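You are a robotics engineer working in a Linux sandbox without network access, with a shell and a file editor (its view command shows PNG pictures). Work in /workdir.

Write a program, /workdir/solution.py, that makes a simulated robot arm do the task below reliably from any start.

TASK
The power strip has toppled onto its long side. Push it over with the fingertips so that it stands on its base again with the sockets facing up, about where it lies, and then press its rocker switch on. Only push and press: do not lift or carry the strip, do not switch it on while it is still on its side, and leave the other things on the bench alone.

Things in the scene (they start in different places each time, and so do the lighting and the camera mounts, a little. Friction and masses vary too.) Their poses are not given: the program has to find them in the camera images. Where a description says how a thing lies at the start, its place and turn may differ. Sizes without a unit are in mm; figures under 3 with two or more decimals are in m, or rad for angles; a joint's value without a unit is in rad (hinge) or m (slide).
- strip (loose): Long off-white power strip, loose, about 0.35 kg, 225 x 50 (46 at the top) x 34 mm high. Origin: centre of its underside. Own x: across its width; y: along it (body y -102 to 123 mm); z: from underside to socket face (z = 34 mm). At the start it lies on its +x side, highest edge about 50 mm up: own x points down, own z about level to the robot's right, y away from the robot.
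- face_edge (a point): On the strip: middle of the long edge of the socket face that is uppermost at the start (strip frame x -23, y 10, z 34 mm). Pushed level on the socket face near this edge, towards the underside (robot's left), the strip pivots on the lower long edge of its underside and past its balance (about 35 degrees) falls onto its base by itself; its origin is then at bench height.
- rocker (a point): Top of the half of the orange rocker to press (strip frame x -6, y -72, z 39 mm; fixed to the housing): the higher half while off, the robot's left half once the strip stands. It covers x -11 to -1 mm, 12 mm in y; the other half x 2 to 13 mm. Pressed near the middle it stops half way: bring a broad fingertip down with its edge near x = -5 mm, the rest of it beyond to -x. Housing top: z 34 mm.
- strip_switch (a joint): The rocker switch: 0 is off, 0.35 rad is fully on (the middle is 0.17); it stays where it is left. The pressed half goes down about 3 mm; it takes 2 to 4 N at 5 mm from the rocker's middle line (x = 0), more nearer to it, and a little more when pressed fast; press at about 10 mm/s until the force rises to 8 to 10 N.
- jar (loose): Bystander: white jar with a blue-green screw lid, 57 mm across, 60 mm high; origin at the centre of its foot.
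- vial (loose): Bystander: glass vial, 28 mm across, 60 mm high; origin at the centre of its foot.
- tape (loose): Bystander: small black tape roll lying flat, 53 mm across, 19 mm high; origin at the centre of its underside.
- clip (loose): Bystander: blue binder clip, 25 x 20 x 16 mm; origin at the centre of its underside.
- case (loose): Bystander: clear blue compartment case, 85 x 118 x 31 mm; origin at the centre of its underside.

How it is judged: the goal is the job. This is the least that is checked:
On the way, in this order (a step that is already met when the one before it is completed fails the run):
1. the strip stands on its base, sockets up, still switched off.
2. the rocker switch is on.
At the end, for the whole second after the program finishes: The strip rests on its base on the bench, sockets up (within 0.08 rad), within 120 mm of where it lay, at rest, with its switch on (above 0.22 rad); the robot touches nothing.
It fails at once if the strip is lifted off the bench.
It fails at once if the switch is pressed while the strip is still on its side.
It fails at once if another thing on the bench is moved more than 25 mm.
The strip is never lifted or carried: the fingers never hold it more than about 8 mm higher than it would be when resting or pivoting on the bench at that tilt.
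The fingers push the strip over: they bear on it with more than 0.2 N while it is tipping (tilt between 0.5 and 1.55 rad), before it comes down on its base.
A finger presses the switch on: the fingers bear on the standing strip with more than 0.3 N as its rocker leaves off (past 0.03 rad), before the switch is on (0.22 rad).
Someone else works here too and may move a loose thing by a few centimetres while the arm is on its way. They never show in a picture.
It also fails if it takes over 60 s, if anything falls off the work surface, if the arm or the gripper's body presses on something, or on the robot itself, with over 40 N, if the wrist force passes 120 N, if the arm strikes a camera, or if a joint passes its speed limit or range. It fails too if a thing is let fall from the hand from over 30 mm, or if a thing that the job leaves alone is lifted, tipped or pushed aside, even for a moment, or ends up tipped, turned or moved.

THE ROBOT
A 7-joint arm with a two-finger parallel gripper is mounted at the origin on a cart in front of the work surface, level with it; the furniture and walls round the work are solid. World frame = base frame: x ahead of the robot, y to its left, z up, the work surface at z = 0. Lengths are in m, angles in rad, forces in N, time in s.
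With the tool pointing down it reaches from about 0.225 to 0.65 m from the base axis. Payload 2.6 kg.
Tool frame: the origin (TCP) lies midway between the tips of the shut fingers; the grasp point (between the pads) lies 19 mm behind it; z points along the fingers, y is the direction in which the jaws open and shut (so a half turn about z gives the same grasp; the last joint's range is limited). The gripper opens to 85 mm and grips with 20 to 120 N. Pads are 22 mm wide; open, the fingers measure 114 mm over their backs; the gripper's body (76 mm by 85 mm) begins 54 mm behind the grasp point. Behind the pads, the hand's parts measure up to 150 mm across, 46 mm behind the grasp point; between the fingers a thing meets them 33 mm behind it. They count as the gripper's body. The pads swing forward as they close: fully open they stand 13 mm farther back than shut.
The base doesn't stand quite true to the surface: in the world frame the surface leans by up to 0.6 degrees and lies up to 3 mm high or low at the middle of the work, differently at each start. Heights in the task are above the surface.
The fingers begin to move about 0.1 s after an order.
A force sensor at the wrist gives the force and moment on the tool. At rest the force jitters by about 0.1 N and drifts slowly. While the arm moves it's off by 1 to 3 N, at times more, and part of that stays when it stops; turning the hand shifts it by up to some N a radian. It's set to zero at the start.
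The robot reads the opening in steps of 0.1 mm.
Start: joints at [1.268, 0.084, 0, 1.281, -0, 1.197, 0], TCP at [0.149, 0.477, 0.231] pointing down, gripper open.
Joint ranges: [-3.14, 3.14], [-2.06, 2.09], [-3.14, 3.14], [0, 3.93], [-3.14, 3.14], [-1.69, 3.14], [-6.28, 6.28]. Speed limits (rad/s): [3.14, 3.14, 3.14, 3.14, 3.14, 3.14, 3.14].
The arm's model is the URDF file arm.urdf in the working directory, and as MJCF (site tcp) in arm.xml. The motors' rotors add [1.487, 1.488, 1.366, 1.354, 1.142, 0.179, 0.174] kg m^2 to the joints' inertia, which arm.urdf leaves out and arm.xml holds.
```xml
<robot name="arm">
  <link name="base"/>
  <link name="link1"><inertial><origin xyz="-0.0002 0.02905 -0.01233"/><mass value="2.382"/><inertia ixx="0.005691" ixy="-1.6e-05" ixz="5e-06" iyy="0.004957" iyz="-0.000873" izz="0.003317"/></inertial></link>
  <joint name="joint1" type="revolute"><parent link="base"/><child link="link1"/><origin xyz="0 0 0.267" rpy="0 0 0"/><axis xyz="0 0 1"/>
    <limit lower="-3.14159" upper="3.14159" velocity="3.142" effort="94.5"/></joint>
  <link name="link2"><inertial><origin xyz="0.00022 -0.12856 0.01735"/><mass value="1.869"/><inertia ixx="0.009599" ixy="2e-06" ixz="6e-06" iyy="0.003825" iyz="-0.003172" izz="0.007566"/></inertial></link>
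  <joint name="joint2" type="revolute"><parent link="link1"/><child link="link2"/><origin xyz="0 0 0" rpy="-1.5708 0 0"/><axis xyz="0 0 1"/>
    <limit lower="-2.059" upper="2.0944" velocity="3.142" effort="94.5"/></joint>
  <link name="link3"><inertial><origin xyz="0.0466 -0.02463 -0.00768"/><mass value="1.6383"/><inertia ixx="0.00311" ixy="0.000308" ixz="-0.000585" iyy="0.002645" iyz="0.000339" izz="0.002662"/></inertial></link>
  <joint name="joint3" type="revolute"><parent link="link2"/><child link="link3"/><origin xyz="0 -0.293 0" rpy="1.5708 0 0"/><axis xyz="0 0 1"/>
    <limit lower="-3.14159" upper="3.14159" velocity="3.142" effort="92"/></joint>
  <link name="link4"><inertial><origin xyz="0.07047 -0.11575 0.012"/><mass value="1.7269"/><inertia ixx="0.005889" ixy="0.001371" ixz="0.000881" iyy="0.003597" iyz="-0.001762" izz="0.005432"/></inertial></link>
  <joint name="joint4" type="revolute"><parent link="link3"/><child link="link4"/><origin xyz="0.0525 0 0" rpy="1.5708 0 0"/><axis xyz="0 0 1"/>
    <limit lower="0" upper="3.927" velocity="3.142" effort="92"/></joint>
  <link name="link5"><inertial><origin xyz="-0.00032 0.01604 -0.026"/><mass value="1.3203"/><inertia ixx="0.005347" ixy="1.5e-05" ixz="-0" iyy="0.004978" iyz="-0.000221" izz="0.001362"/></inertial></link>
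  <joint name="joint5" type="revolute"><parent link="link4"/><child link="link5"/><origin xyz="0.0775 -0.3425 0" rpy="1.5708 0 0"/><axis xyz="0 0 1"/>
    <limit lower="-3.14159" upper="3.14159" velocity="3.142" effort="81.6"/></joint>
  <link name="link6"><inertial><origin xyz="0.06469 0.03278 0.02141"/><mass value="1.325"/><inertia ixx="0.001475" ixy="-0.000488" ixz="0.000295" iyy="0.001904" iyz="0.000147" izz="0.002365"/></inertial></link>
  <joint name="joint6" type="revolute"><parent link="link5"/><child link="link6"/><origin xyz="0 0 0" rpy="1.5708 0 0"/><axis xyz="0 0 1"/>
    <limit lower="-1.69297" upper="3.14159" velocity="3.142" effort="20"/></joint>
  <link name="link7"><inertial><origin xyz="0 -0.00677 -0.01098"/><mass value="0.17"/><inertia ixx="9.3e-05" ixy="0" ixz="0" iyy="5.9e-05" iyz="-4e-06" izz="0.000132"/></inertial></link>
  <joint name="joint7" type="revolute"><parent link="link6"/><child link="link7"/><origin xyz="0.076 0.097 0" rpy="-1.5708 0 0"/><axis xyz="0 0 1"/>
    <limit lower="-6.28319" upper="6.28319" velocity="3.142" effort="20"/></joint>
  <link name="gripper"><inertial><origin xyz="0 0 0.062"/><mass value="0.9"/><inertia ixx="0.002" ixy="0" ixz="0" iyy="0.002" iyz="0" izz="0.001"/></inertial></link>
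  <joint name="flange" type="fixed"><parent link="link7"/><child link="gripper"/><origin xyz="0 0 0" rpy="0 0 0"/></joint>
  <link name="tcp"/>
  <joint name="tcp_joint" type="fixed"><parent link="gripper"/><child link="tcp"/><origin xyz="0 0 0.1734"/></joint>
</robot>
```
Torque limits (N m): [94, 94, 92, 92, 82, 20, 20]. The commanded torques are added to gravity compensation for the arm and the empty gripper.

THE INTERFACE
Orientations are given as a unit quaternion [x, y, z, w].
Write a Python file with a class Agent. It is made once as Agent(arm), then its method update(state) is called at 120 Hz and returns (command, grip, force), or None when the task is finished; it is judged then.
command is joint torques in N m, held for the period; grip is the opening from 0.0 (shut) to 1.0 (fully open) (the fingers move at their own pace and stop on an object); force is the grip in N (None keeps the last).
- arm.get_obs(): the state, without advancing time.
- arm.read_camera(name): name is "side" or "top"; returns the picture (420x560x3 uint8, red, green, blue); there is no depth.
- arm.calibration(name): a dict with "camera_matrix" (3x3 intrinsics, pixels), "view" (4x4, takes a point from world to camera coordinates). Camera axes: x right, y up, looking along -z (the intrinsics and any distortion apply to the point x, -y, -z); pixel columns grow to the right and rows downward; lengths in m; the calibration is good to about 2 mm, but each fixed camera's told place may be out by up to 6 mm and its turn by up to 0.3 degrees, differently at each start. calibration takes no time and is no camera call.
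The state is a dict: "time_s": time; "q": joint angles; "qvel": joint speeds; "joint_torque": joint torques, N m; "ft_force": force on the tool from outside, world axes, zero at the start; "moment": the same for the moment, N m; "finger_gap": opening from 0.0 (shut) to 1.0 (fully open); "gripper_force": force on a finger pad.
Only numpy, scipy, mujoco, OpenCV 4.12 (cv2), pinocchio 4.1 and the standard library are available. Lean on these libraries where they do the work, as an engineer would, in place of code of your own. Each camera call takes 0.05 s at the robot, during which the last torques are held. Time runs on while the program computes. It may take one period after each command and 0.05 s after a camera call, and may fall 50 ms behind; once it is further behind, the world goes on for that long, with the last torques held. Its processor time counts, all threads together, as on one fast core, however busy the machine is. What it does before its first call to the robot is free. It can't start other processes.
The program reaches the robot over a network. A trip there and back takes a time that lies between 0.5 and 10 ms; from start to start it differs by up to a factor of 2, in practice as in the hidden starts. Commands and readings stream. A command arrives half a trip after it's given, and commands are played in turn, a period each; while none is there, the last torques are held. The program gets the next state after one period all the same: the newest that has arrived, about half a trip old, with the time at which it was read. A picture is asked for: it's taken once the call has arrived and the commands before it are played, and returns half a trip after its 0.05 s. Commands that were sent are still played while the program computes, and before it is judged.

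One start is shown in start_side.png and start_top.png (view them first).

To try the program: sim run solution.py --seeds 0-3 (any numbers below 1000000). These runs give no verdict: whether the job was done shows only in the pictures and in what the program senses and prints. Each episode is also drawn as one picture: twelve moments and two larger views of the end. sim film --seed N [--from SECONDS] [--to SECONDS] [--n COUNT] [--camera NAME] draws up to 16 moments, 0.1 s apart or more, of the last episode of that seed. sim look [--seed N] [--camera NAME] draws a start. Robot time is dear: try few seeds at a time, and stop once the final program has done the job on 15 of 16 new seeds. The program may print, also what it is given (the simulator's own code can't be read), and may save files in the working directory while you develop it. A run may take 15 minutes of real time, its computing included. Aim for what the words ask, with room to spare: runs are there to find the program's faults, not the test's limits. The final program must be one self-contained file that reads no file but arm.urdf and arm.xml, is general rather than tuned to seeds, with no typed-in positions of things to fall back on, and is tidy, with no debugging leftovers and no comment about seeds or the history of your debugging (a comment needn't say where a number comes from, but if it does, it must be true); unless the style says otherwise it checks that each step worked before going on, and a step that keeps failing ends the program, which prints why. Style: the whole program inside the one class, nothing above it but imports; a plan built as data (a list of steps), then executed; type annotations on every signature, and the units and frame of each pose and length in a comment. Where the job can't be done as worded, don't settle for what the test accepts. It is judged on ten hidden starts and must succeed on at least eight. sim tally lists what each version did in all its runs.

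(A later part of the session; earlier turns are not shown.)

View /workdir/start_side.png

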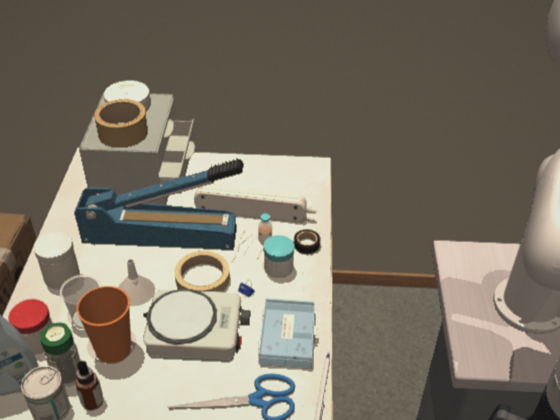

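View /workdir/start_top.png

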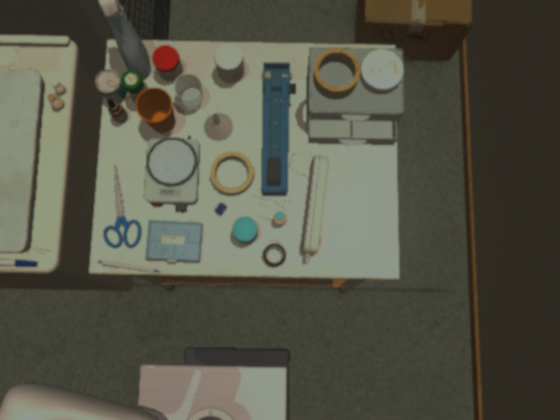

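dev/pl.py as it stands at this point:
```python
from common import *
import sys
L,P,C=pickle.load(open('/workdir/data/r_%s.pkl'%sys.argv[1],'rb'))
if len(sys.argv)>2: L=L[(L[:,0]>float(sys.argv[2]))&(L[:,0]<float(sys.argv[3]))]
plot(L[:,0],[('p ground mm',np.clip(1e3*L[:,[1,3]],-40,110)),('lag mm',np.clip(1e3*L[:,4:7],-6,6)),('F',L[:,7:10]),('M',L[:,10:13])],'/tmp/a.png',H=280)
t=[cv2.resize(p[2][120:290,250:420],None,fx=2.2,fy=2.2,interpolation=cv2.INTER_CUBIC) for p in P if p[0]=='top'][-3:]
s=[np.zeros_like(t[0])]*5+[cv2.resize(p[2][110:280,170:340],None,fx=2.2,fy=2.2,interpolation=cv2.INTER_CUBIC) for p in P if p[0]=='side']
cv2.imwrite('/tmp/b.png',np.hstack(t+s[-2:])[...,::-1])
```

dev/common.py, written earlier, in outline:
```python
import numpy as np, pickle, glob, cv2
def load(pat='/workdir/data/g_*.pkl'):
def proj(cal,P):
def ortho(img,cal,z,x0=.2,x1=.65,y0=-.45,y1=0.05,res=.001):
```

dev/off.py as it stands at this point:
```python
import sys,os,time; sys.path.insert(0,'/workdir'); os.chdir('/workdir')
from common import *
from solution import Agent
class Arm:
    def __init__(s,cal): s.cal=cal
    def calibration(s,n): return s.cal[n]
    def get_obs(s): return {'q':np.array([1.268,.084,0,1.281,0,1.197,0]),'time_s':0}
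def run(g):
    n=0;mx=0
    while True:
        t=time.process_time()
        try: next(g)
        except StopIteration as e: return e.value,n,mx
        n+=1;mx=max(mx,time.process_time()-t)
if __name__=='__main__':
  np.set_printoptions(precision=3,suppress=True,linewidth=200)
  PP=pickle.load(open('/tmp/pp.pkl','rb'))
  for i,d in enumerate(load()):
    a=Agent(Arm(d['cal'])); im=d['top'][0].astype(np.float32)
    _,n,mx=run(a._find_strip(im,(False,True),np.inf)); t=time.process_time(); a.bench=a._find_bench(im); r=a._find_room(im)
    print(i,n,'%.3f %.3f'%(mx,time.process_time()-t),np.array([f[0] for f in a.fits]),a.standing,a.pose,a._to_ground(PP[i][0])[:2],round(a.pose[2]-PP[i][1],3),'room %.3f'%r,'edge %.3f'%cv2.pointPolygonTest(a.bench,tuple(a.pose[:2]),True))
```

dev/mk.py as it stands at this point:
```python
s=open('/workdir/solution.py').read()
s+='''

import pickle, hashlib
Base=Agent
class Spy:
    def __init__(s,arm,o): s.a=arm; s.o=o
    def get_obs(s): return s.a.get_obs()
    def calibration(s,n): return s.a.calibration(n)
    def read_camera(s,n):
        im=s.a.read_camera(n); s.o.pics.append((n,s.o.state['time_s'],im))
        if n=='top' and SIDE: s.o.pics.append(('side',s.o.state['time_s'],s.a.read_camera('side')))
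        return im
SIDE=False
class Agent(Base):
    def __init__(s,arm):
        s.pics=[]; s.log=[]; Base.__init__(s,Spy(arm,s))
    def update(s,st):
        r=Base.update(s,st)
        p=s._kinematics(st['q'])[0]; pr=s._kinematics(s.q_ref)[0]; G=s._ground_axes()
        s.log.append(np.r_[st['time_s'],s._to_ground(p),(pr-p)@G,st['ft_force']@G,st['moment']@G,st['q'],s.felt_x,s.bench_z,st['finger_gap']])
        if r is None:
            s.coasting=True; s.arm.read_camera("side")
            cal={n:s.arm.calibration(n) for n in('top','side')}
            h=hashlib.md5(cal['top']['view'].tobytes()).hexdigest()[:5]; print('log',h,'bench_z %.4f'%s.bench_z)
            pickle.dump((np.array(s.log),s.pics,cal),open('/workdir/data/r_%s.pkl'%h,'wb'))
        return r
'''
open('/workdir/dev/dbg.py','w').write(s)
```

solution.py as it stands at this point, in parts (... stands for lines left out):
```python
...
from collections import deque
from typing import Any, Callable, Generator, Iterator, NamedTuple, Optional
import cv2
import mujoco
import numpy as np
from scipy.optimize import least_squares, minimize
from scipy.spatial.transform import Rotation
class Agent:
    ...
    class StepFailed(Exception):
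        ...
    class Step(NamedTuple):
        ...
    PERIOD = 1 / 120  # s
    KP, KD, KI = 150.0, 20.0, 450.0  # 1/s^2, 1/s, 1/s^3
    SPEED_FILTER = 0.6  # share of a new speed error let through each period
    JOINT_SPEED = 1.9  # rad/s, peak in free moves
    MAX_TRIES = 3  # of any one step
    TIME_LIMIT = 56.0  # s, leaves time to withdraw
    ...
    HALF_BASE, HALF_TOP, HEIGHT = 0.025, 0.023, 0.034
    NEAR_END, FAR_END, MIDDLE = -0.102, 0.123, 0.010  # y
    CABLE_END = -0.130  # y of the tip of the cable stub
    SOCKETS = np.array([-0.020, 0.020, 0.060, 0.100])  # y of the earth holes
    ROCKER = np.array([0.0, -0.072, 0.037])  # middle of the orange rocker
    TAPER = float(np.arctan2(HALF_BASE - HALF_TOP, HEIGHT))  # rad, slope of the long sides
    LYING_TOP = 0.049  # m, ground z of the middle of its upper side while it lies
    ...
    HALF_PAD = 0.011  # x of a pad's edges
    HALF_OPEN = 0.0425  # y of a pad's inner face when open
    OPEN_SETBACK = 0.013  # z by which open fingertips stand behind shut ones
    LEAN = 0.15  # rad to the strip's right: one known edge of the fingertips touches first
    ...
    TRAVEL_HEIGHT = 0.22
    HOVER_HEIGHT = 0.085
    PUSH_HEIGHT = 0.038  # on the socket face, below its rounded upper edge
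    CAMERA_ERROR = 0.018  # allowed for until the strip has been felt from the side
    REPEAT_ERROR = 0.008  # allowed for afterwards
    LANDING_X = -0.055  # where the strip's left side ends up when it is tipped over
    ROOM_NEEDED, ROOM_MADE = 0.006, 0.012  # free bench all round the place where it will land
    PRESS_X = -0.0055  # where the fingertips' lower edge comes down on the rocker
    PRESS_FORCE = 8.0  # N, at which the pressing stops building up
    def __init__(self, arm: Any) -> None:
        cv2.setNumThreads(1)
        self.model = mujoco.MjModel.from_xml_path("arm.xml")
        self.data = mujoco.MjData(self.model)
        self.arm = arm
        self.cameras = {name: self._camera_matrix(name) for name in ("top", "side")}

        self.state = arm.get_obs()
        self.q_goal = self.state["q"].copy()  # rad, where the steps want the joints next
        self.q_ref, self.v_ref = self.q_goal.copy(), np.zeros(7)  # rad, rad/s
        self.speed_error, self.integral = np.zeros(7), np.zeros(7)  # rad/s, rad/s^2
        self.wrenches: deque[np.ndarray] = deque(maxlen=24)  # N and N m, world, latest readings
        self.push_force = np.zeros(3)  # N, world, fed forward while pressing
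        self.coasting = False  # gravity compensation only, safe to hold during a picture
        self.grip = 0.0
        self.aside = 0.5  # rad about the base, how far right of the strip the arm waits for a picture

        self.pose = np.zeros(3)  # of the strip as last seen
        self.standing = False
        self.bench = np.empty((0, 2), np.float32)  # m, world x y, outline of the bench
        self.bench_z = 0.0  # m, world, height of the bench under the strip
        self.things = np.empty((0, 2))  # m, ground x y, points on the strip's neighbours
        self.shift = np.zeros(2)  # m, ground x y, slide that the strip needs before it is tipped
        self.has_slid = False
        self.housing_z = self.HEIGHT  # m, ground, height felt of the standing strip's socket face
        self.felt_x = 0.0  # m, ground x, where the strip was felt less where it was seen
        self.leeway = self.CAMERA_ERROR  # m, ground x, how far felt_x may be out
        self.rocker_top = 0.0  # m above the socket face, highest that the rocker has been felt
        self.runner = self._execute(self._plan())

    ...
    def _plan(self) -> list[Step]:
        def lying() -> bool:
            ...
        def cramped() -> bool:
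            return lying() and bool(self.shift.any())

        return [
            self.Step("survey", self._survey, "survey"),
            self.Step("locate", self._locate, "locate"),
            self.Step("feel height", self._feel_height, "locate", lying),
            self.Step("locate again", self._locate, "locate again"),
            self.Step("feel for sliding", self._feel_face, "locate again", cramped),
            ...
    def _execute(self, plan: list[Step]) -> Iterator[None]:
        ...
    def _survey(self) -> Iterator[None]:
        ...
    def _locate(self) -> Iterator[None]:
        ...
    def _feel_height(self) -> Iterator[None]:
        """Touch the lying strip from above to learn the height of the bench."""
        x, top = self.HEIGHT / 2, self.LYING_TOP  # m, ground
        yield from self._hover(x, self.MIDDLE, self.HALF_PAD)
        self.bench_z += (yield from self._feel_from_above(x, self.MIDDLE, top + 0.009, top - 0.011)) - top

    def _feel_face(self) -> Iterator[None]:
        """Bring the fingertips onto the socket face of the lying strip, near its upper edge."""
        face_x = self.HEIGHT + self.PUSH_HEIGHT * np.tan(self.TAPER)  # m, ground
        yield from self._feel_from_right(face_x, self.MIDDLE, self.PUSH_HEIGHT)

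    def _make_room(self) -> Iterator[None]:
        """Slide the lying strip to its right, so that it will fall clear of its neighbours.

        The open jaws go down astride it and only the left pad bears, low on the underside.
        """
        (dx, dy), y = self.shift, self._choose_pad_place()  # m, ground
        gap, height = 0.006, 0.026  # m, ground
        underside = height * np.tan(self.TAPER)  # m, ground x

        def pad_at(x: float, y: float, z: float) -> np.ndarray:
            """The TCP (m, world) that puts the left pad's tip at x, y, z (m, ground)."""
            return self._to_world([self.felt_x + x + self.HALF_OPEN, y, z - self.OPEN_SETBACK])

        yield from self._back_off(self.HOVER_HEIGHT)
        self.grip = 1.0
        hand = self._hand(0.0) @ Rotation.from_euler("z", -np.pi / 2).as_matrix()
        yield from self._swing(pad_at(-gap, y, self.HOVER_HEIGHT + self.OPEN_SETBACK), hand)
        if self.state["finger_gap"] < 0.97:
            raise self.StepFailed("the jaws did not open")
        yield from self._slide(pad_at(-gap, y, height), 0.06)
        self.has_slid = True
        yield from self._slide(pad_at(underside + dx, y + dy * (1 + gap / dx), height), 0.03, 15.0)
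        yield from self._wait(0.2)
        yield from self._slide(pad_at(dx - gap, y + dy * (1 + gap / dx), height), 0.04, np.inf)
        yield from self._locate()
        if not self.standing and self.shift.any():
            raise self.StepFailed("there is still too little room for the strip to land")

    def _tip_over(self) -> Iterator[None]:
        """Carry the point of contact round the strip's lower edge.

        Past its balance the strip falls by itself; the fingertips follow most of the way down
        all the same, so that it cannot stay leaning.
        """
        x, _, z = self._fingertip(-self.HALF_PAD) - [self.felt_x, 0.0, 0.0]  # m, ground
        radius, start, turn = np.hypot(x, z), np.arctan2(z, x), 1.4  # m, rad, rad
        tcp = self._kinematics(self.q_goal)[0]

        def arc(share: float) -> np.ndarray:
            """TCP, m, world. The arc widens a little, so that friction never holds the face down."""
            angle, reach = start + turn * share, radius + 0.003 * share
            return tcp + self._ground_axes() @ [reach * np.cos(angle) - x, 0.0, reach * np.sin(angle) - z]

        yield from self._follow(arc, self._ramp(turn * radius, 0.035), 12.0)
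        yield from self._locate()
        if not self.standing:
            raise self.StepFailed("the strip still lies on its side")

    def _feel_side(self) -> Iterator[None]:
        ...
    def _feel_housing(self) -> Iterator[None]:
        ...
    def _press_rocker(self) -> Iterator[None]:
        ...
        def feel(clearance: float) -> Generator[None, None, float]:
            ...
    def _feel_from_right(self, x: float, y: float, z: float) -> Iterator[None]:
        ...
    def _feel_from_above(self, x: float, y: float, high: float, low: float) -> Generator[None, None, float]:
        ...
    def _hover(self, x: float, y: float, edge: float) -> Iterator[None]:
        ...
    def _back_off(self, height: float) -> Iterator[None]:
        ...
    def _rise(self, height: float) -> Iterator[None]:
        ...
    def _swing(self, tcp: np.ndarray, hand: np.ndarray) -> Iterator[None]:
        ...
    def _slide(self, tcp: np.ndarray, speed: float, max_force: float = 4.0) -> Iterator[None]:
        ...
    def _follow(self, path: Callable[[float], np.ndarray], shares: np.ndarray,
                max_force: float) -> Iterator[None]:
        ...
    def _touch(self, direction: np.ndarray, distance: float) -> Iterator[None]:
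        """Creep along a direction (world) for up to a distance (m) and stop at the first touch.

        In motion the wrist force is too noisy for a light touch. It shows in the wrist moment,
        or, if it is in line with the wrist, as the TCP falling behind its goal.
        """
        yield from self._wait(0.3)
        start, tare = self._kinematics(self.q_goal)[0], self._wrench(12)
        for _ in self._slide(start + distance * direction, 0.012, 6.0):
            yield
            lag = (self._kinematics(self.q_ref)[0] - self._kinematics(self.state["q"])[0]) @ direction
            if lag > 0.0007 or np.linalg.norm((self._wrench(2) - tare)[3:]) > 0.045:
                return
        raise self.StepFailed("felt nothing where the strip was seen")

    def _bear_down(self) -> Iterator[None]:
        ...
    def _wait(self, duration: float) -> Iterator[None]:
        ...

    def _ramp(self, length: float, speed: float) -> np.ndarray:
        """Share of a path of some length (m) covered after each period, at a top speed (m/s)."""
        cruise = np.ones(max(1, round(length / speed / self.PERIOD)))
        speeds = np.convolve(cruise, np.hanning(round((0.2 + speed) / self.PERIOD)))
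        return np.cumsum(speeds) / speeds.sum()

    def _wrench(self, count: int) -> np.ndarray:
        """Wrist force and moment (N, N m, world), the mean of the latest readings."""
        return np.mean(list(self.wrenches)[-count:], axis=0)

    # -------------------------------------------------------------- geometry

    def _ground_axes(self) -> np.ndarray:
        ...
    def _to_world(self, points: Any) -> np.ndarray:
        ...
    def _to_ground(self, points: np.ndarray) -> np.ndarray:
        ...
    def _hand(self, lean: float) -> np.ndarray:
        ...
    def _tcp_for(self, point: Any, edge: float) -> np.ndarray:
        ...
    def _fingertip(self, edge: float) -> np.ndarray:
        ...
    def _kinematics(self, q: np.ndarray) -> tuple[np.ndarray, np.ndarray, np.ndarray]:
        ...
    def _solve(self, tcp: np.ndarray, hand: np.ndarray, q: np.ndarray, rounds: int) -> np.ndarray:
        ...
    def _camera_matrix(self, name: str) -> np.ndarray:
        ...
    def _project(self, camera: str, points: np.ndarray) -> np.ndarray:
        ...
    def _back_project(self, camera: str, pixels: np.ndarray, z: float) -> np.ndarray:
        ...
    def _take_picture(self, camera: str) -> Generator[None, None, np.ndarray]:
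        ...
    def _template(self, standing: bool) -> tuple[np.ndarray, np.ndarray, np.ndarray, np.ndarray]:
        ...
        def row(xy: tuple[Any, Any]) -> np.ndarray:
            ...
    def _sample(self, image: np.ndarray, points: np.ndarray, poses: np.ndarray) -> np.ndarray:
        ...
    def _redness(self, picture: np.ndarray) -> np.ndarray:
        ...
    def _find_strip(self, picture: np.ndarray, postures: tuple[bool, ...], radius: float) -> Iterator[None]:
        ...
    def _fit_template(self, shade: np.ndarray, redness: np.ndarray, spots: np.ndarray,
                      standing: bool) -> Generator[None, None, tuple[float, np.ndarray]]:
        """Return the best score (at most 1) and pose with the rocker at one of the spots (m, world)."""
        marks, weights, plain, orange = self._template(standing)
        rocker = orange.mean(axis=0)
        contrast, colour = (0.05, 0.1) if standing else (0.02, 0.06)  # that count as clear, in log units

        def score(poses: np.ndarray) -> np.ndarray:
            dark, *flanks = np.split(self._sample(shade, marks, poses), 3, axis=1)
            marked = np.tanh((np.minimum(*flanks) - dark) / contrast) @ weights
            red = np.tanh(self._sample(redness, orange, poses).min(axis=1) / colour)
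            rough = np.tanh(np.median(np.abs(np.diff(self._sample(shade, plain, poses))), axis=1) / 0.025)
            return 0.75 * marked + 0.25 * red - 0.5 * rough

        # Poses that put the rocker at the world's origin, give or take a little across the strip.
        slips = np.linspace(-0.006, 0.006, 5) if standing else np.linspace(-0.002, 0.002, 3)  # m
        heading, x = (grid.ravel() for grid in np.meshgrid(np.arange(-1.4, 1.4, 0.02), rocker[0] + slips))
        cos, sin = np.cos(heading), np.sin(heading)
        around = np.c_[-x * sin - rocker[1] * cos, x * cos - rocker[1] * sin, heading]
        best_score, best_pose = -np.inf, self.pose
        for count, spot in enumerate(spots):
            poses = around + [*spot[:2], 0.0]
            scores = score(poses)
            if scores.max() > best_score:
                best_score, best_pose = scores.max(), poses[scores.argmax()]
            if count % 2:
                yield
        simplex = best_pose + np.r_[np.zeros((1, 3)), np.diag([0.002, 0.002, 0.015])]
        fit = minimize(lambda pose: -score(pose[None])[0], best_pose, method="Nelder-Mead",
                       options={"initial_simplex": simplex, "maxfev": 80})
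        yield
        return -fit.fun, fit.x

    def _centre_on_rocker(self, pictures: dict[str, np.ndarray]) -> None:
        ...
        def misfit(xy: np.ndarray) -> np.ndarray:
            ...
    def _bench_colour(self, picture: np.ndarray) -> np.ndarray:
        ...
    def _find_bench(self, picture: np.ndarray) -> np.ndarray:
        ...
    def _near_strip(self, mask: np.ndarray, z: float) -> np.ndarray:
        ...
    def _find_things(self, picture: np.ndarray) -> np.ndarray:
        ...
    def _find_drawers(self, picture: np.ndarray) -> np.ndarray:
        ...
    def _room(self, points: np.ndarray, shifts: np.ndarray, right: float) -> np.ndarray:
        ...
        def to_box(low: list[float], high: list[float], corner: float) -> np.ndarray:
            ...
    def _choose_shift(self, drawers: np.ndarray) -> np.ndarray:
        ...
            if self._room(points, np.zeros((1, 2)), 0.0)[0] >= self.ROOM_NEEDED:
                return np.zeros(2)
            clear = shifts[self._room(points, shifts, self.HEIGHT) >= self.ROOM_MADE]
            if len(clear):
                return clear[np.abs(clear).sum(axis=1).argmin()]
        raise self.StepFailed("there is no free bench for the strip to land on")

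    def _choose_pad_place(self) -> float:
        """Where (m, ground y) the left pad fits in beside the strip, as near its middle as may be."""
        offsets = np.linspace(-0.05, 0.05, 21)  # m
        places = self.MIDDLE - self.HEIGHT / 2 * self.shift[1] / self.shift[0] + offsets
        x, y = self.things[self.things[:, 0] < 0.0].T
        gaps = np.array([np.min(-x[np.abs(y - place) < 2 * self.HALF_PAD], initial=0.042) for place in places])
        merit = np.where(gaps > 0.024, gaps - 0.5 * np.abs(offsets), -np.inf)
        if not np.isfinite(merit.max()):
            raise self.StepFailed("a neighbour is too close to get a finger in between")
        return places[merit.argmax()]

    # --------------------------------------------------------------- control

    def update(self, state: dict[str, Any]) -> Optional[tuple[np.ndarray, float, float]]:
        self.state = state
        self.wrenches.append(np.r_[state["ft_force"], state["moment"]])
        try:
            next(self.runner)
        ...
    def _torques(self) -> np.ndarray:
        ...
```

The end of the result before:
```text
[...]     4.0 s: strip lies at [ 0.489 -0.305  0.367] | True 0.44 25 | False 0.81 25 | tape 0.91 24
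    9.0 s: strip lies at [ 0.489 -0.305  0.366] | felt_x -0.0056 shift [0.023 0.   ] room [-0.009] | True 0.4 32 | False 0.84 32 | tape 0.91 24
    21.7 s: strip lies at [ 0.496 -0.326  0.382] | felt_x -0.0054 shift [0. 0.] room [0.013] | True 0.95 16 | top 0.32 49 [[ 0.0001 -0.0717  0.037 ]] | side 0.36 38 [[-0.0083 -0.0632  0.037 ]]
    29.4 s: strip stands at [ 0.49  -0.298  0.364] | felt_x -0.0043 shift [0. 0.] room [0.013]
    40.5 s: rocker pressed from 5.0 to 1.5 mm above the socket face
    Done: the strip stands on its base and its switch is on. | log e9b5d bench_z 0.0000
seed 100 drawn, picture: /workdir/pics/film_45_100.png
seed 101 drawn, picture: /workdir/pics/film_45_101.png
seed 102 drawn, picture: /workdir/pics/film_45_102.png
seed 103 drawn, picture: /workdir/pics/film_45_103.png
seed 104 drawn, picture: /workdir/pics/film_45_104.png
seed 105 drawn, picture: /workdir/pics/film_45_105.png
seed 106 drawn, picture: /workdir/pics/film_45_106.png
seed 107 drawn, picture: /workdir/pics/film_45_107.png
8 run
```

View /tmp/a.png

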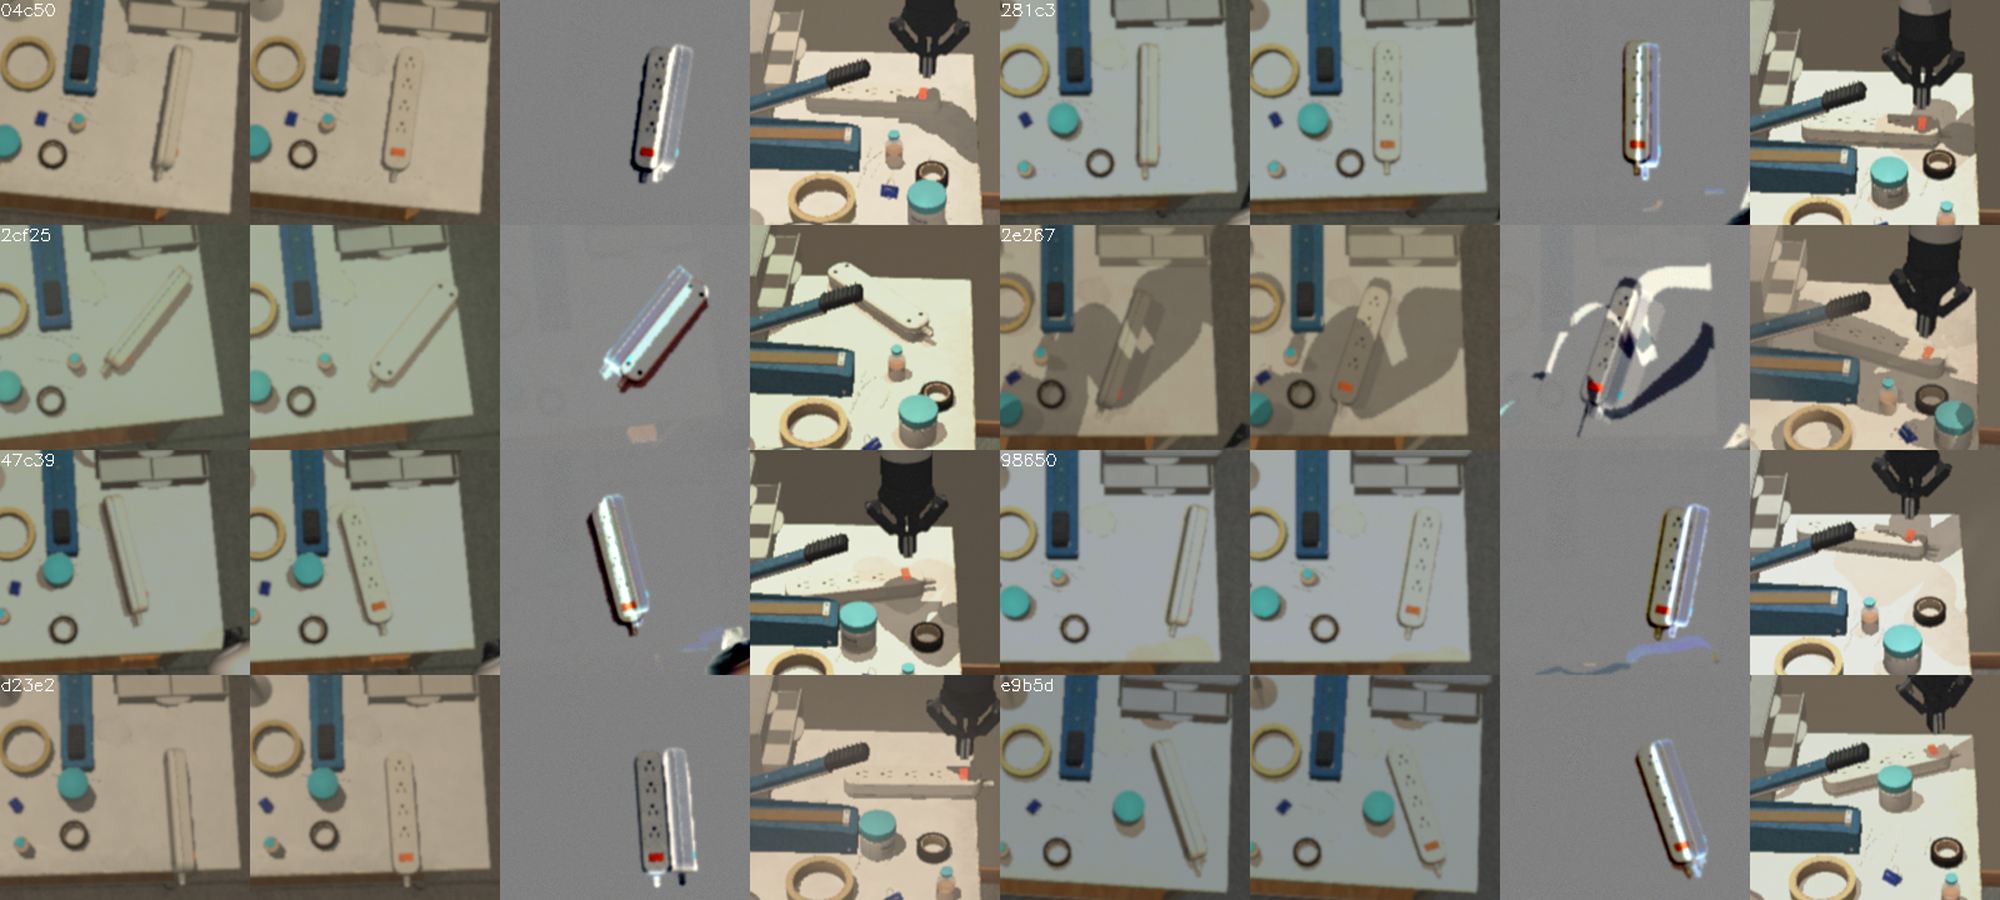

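```bash
cd /workdir/dev; python pl.py 2cf25 15.5 20; cat > t6.py <<'E'
from common import *
np.set_printoptions(precision=2,suppress=True,linewidth=200)
for f in sorted(glob.glob('/workdir/data/r_*.pkl')+glob.glob('/workdir/data/old/r_*.pkl')):
    L,P,C=pickle.load(open(f,'rb')); k=(L[:,-1]>.95)&(L[:,3]<.0165)&(L[:,0]>8)
    if not k.any(): continue
    X=L[k]; t=X[:20,7:13].mean(0); W=X[:,7:13]-t; c=np.abs(W[:,4])>.15; n=c.sum(); i=np.where(c)[0]
    print(f[-9:-4],n,'z %.1f'%(X[:,3].mean()*1e3),W[i[5:n//3]].mean(0),W[i[-n//3:-5]].mean(0),'gap',X[c,-1].min())
E
python t6.py
```

View /tmp/a.png

```text
2e4f0 154 z 13.1 [-2.45  1.39  0.68  0.16  0.33 -0.04] [-2.58  1.52  1.08  0.18  0.37 -0.03] gap 1.0001405152224825
3df0b 153 z 11.2 [-2.27 -0.21  1.44  0.01  0.42 -0.01] [-1.97 -0.13  1.94 -0.02  0.43  0.  ] gap 1.0001405152224825
7dffc 201 z 14.1 [-3.44  0.47  1.57  0.03  0.59 -0.  ] [-3.64  0.12  2.49 -0.01  0.66  0.02] gap 1.0001405152224825
e8dd1 275 z 13.1 [-2.65 -0.19  1.62 -0.02  0.48  0.01] [-2.88 -0.19  2.24 -0.01  0.56  0.  ] gap 1.0001405152224825
04c50 113 z 13.1 [-1.95  1.38 -0.03  0.14  0.28 -0.04] [-2.13  1.54  0.12  0.15  0.32 -0.02] gap 1.0001405152224825
281c3 246 z 13.1 [-2.59  0.41  0.53  0.11  0.38 -0.03] [-2.68  0.65  1.64  0.13  0.45 -0.03] gap 1.0001405152224825
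2cf25 45 z 13.8 [-2.71  0.09  0.86  0.07  0.4  -0.02] [-5.77  0.02  3.61  0.02  1.   -0.01] gap 1.0001405152224825
2e267 130 z 13.1 [-2.39  0.21  1.05  0.    0.39  0.  ] [-2.05  0.08  0.94 -0.    0.37  0.01] gap 1.0001405152224825
47c39 167 z 13.1 [-2.53  1.65  0.57  0.23  0.43 -0.06] [-2.03  1.37  0.9   0.23  0.43 -0.05] gap 1.0001405152224825
98650 124 z 13.1 [-1.48  1.35  0.11  0.13  0.26 -0.03] [-1.27  1.19  0.06  0.13  0.25 -0.03] gap 1.0001405152224825
e9b5d 152 z 13.1 [-4.32  0.05  2.04  0.05  0.8  -0.04] [-4.7  -0.41  2.54 -0.05  0.87  0.01] gap 1.0001405152224825
```

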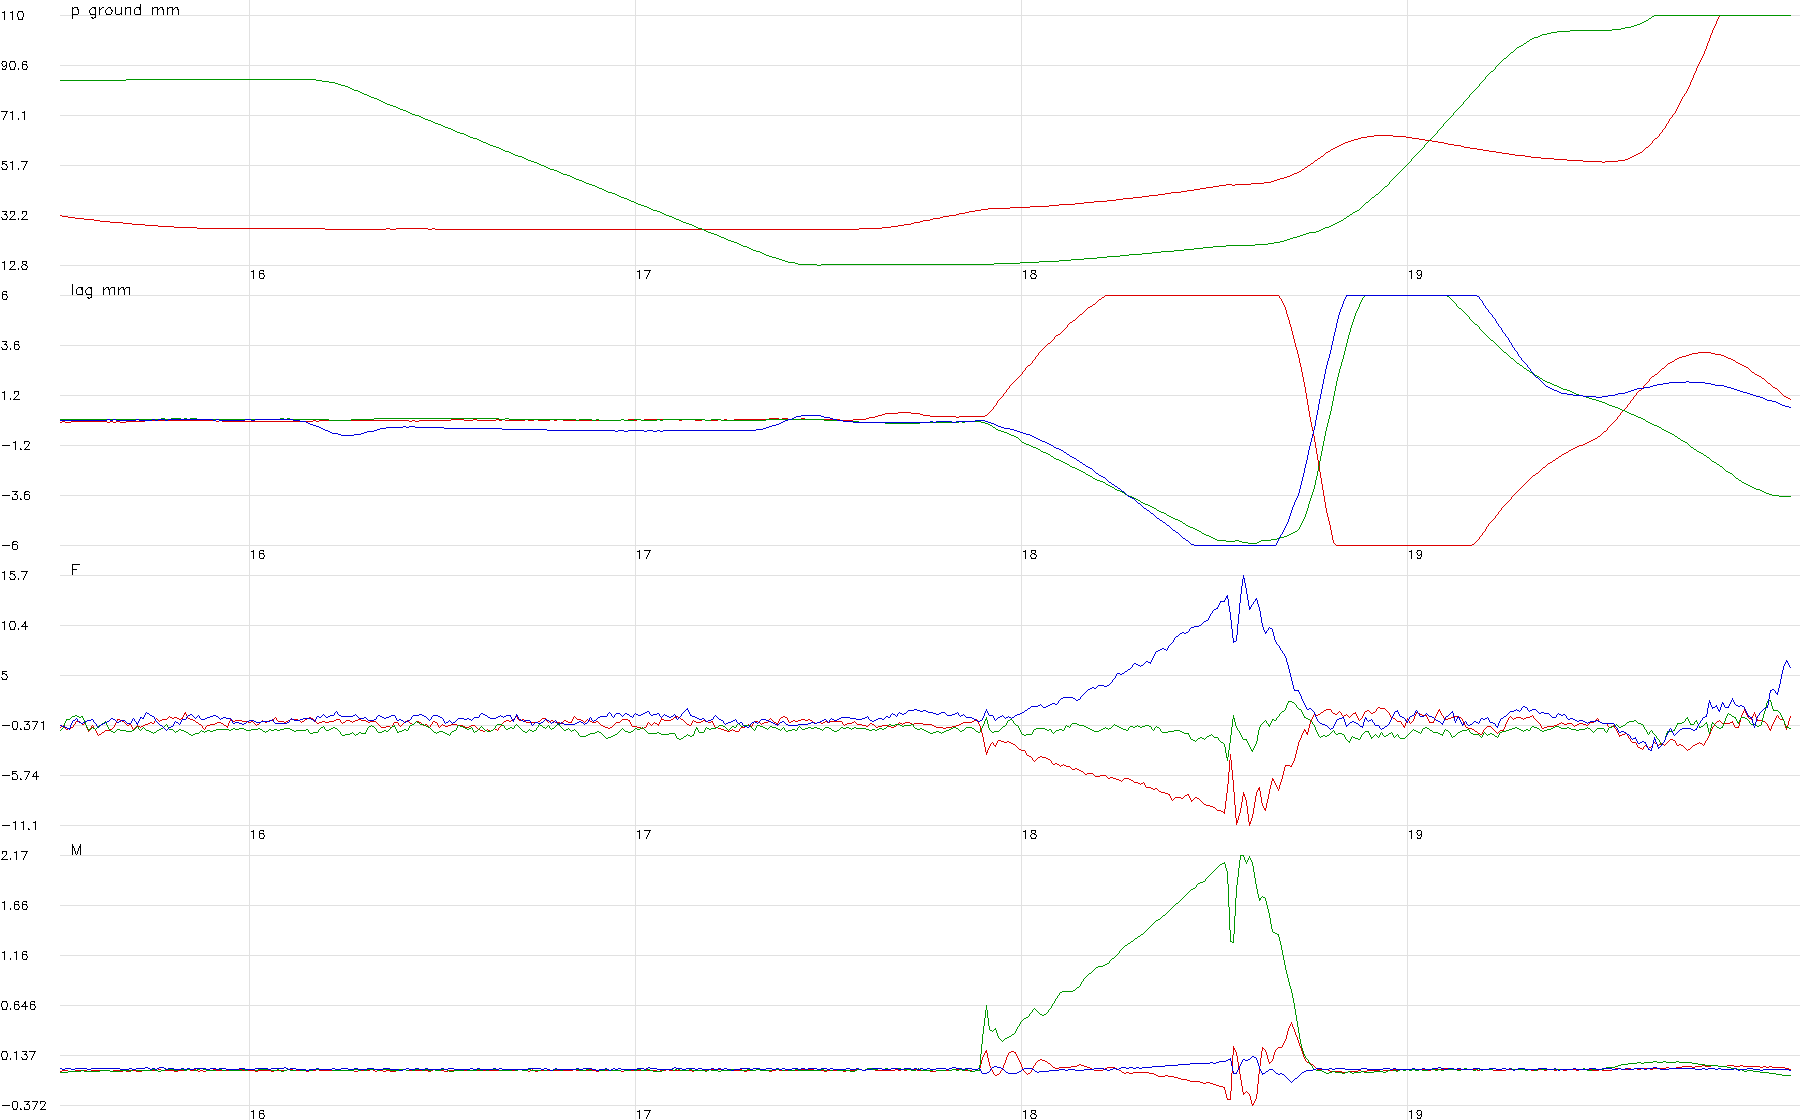

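```bash
cd /workdir; python - <<'E'
s=open('solution.py').read()
def rep(a,b):
    global s
    assert s.count(a)==1,a
    s=s.replace(a,b)
def between(a,b,new):
    global s
    i=s.index(a); j=s.index(b,i); s=s[:i]+new+s[j:]
between("    def _make_room","    def _tip_over",'''    def _make_room(self) -> Iterator[None]:
        """Slide the lying strip to its right, so that it will fall clear of its neighbours.

        The open jaws go down astride it and only the left pad bears, low on the underside.
        """
        y, z = self._choose_pad_place()  # m, ground
        gap = 0.005  # m, between pad and strip on the way down and up
        right, up = self._ground_axes()[:, 0], np.array([0.0, 0.0, 1.0])  # world
        start = self._to_world([self.felt_x - gap + self.HALF_OPEN, y, z - self.OPEN_SETBACK])  # m, world
        stroke = self._ground_axes()[:, :2] @ self.shift * (1 + (gap + 0.002) / self.shift[0])  # m, world

        yield from self._back_off(self.HOVER_HEIGHT)
        self.grip = 1.0
        hand = self._hand(0.0) @ Rotation.from_euler("z", -np.pi / 2).as_matrix()
        yield from self._swing(start + (self.HOVER_HEIGHT - z) * up, hand)
        if self.state["finger_gap"] < 0.97:
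            raise self.StepFailed("the jaws did not open")
        yield from self._slide(start, 0.07)
        self.has_slid = True
        stuck = False
        for _ in self._slide(start + stroke, 0.03, np.inf):
            yield
            lag = self._lag()
            stuck = -lag @ up > 0.0025 or lag @ right > 0.012  # the strip rolls or will not move
            if stuck:
                self.integral = np.zeros(7)
                break
        else:
            yield from self._wait(0.2)
        clear = self._kinematics(self.state["q"])[0] - gap * right  # m, world
        yield from self._slide(clear, 0.06, np.inf)
        yield from self._wait(0.4 if stuck else 0.0)
        if stuck:
            raise self.StepFailed("the strip will not slide")
        yield from self._locate()
        if not self.standing and self.shift.any():
            raise self.StepFailed("there is still too little room for the strip to land")

''')
between("    def _choose_pad_place","    # --------------------------------------------------------------- control",'''    def _choose_pad_place(self) -> tuple[float, float]:
        """Where (m, ground y and z) the left pad's tip is to bear on the strip's underside.

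        Near the middle the strip does not turn, and low down it does not roll; but next to a
        neighbour the pad must stay high enough for the knuckle above it to pass over the top.
        """
        tight, ample = 0.024, 0.038  # m, gaps that take the finger alone and the knuckle too
        offsets = np.linspace(-0.05, 0.05, 21)  # m
        places = self.MIDDLE - self.HEIGHT / 2 * self.shift[1] / self.shift[0] + offsets
        x, y = self.things[self.things[:, 0] < 0.0].T
        gaps = np.array([np.min(-x[np.abs(y - place) < 2 * self.HALF_PAD], initial=ample) for place in places])
        if gaps.max() < tight:
            raise self.StepFailed("a neighbour is too close to get a finger in between")
        best = np.where(gaps >= tight, gaps - 0.5 * np.abs(offsets), -np.inf).argmax()
        return places[best], np.interp(gaps[best], [tight, ample], [0.023, 0.015])

''')
rep('''            lag = (self._kinematics(self.q_ref)[0] - self._kinematics(self.state["q"])[0]) @ direction
            if lag > 0.0007 or''','''            if self._lag() @ direction > 0.0007 or''')
rep('''    def _wrench(self''','''    def _lag(self) -> np.ndarray:
        """How far (m, world) the TCP is behind where it should be."""
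        return self._kinematics(self.q_ref)[0] - self._kinematics(self.state["q"])[0]

    def _wrench(self''')
rep('''        self.bench_z += (yield from self._feel_from_above(x, self.MIDDLE, top + 0.009, top - 0.011)) - top
''','''        felt = yield from self._feel_from_above(x, self.MIDDLE, top + 0.009, top - 0.011)  # m, ground
        touched = self._to_world([x, self.MIDDLE, felt])  # m, world
        yield from self._locate()
        if abs(self._to_ground(touched)[0] - x) > 0.007:
            raise self.StepFailed("the strip was moved while the hand was on its way")
        self.bench_z = touched[2] - top
''')
rep('''            self.Step("feel height", self._feel_height, "locate", lying),
            self.Step("locate again", self._locate, "locate again"),
''','''            self.Step("feel height", self._feel_height, "locate", lambda: lying() and not self.height_known),
''')
s=s.replace('"locate again"','"locate"')
rep("        self.bench_z = touched[2] - top\n","        self.bench_z, self.height_known = touched[2] - top, True\n")
rep("        self.things = np.empty","        self.height_known = False\n        self.things = np.empty")
rep("contrast, colour = (0.05, 0.1)","contrast, colour = (0.035, 0.1)")
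open('solution.py','w').write(s)
E
cd dev; cat > off4.py <<'E'
from off import *
import io,contextlib
S=[]
for f in sorted(glob.glob('/workdir/data/r_*.pkl')+glob.glob('/workdir/data/old/r_*.pkl')):
    L,P,C=pickle.load(open(f,'rb')); S+=[(f[-9:-4]+'@%.0f'%p[1],C,p[2]) for p in P if p[0]=='top' and 5<p[1]<L[-1,0]-.5]
for n,cal,im in S:
    a=Agent(Arm(cal)); o=io.StringIO()
    with contextlib.redirect_stdout(o):
        try: run(a._find_strip(im.astype(np.float32),(True,),np.inf))
        except Agent.StepFailed: pass
    print(n,o.getvalue().split()[1],end=' | ')
E
python off4.py; cd ..; python dev/mk.py; cat > dev/r.sh <<'E'
cd /workdir; sim run dev/dbg.py --seeds $1 > /tmp/o.txt; python - <<'F'
import re
t=open('/tmp/o.txt').read()
t=re.sub(r'seed \d+ drawn.*\n','',t)
print(re.sub(r'\n    (True|False|tape|top|side|felt|log)',r' | \1',t))
F
E
bash dev/r.sh 100;  bash dev/r.sh 105; cd dev; python t6.py | grep -e 2cf25 -e 281c3
```

```text
16613@9 0.53 | 16613@17 0.95 | 2e4f0@8 0.52 | 2e4f0@20 0.57 | 2e4f0@28 0.95 | 3df0b@8 0.51 | 3df0b@20 0.51 | 3df0b@27 0.94 | 7dffc@10 0.61 | 7dffc@24 0.58 | 7dffc@33 0.98 | d3a37@8 0.53 | d3a37@16 0.94 | e8dd1@8 0.58 | e8dd1@21 0.6 | e8dd1@29 0.83 | 04c50@8 0.57 | 04c50@20 0.53 | 04c50@27 0.97 | 281c3@8 0.52 | 281c3@21 0.59 | 281c3@28 0.94 | 2cf25@9 0.45 | 2cf25@21 0.52 | 2cf25@22 0.51 | 2cf25@23 0.43 | 2e267@8 0.64 | 2e267@21 0.63 | 2e267@28 0.69 | 2e267@29 0.83 | 47c39@9 0.51 | 47c39@21 0.48 | 47c39@29 0.95 | 98650@9 0.53 | 98650@20 0.51 | 98650@27 0.95 | d23e2@8 0.52 | d23e2@16 0.94 | e9b5d@9 0.59 | e9b5d@21 0.6 | e9b5d@29 0.95 | seed 100: ran (43.57 s)
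  peaks (forces smoothed over 0.04 s; joint_speed as a share of its limit): {'wrist_N': 8.55, 'joint_speed': 0.61}
  printed: | False 0.95 188 | True 0.42 28 | False 0.93 28 | tape 0.9 22
    4.0 s: strip lies at [ 0.534 -0.281 -0.776] | True 0.45 26 | False 0.96 26 | tape 0.9 22
    9.2 s: strip lies at [ 0.533 -0.281 -0.775] | felt_x -0.0096 shift [0.035 0.   ] room [-0.003] | True 0.42 28 | False 0.96 28 | tape 0.89 22
    22.1 s: strip lies at [ 0.51  -0.308 -0.78 ] | felt_x -0.0095 shift [0. 0.] room [0.028] | True 0.93 27 | top 0.27 49 [[-0.0002 -0.0746  0.037 ]] | side 0.38 42 [[-0.015  -0.0796  0.037 ]]
    29.9 s: strip stands at [ 0.529 -0.287 -0.761] | felt_x -0.0096 shift [0. 0.] room [0.028]
    41.1 s: rocker pressed from 4.9 to 1.4 mm above the socket face
    Done: the strip stands on its base and its switch is on. | log 2cf25 bench_z -0.0015
1 run

seed 105: ran (48.07 s)
  peaks (forces smoothed over 0.04 s; joint_speed as a share of its limit): {'wrist_N': 8.56, 'joint_speed': 0.61}; upsets: ['strip was moved 29 mm at 4.2 s']
  printed: | False 0.94 143 | True 0.38 35 | False 0.95 35 | tape 0.91 23
    3.8 s: strip lies at [ 0.501 -0.227 -0.069] | True 0.3 31 | False 0.92 31 | tape 0.91 23
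    8.6 s: strip lies at [ 0.524 -0.209 -0.05 ]
    8.6 s: 'feel height' failed: the strip was moved while the hand was on its way | True 0.32 32 | False 0.93 32 | tape 0.91 23
    9.8 s: strip lies at [ 0.523 -0.208 -0.048] | True 0.32 33 | False 0.96 33 | tape 0.91 23
    14.5 s: strip lies at [ 0.523 -0.208 -0.049] | felt_x 0.0077 shift [ 0.047 -0.014] room [-0.012] | True 0.36 38 | False 0.93 38 | tape 0.9 23
    26.7 s: strip lies at [ 0.505 -0.256 -0.046] | felt_x 0.0082 shift [0. 0.] room [0.014] | True 0.96 24 | top 0.3 52 [[-0.0003 -0.0693  0.037 ]] | side 0.37 43 [[ 0.0083 -0.0739  0.037 ]]
    34.3 s: strip stands at [ 0.505 -0.228 -0.05 ] | felt_x 0.0074 shift [0. 0.] room [0.014]
    45.6 s: rocker pressed from 5.0 to 1.5 mm above the socket face
    Done: the strip stands on its base and its switch is on. | log 281c3 bench_z 0.0039
1 run

281c3 251 z 2.8 [-1.75  0.86  0.41  0.11  0.35 -0.03] [-2.15  0.73  1.06  0.13  0.42 -0.03] gap 1.0001405152224825
2cf25 195 z 3.0 [-2.79  0.35 -0.58  0.01  0.37 -0.  ] [-2.64  0.42 -0.19 -0.    0.44 -0.  ] gap 1.0001405152224825
```

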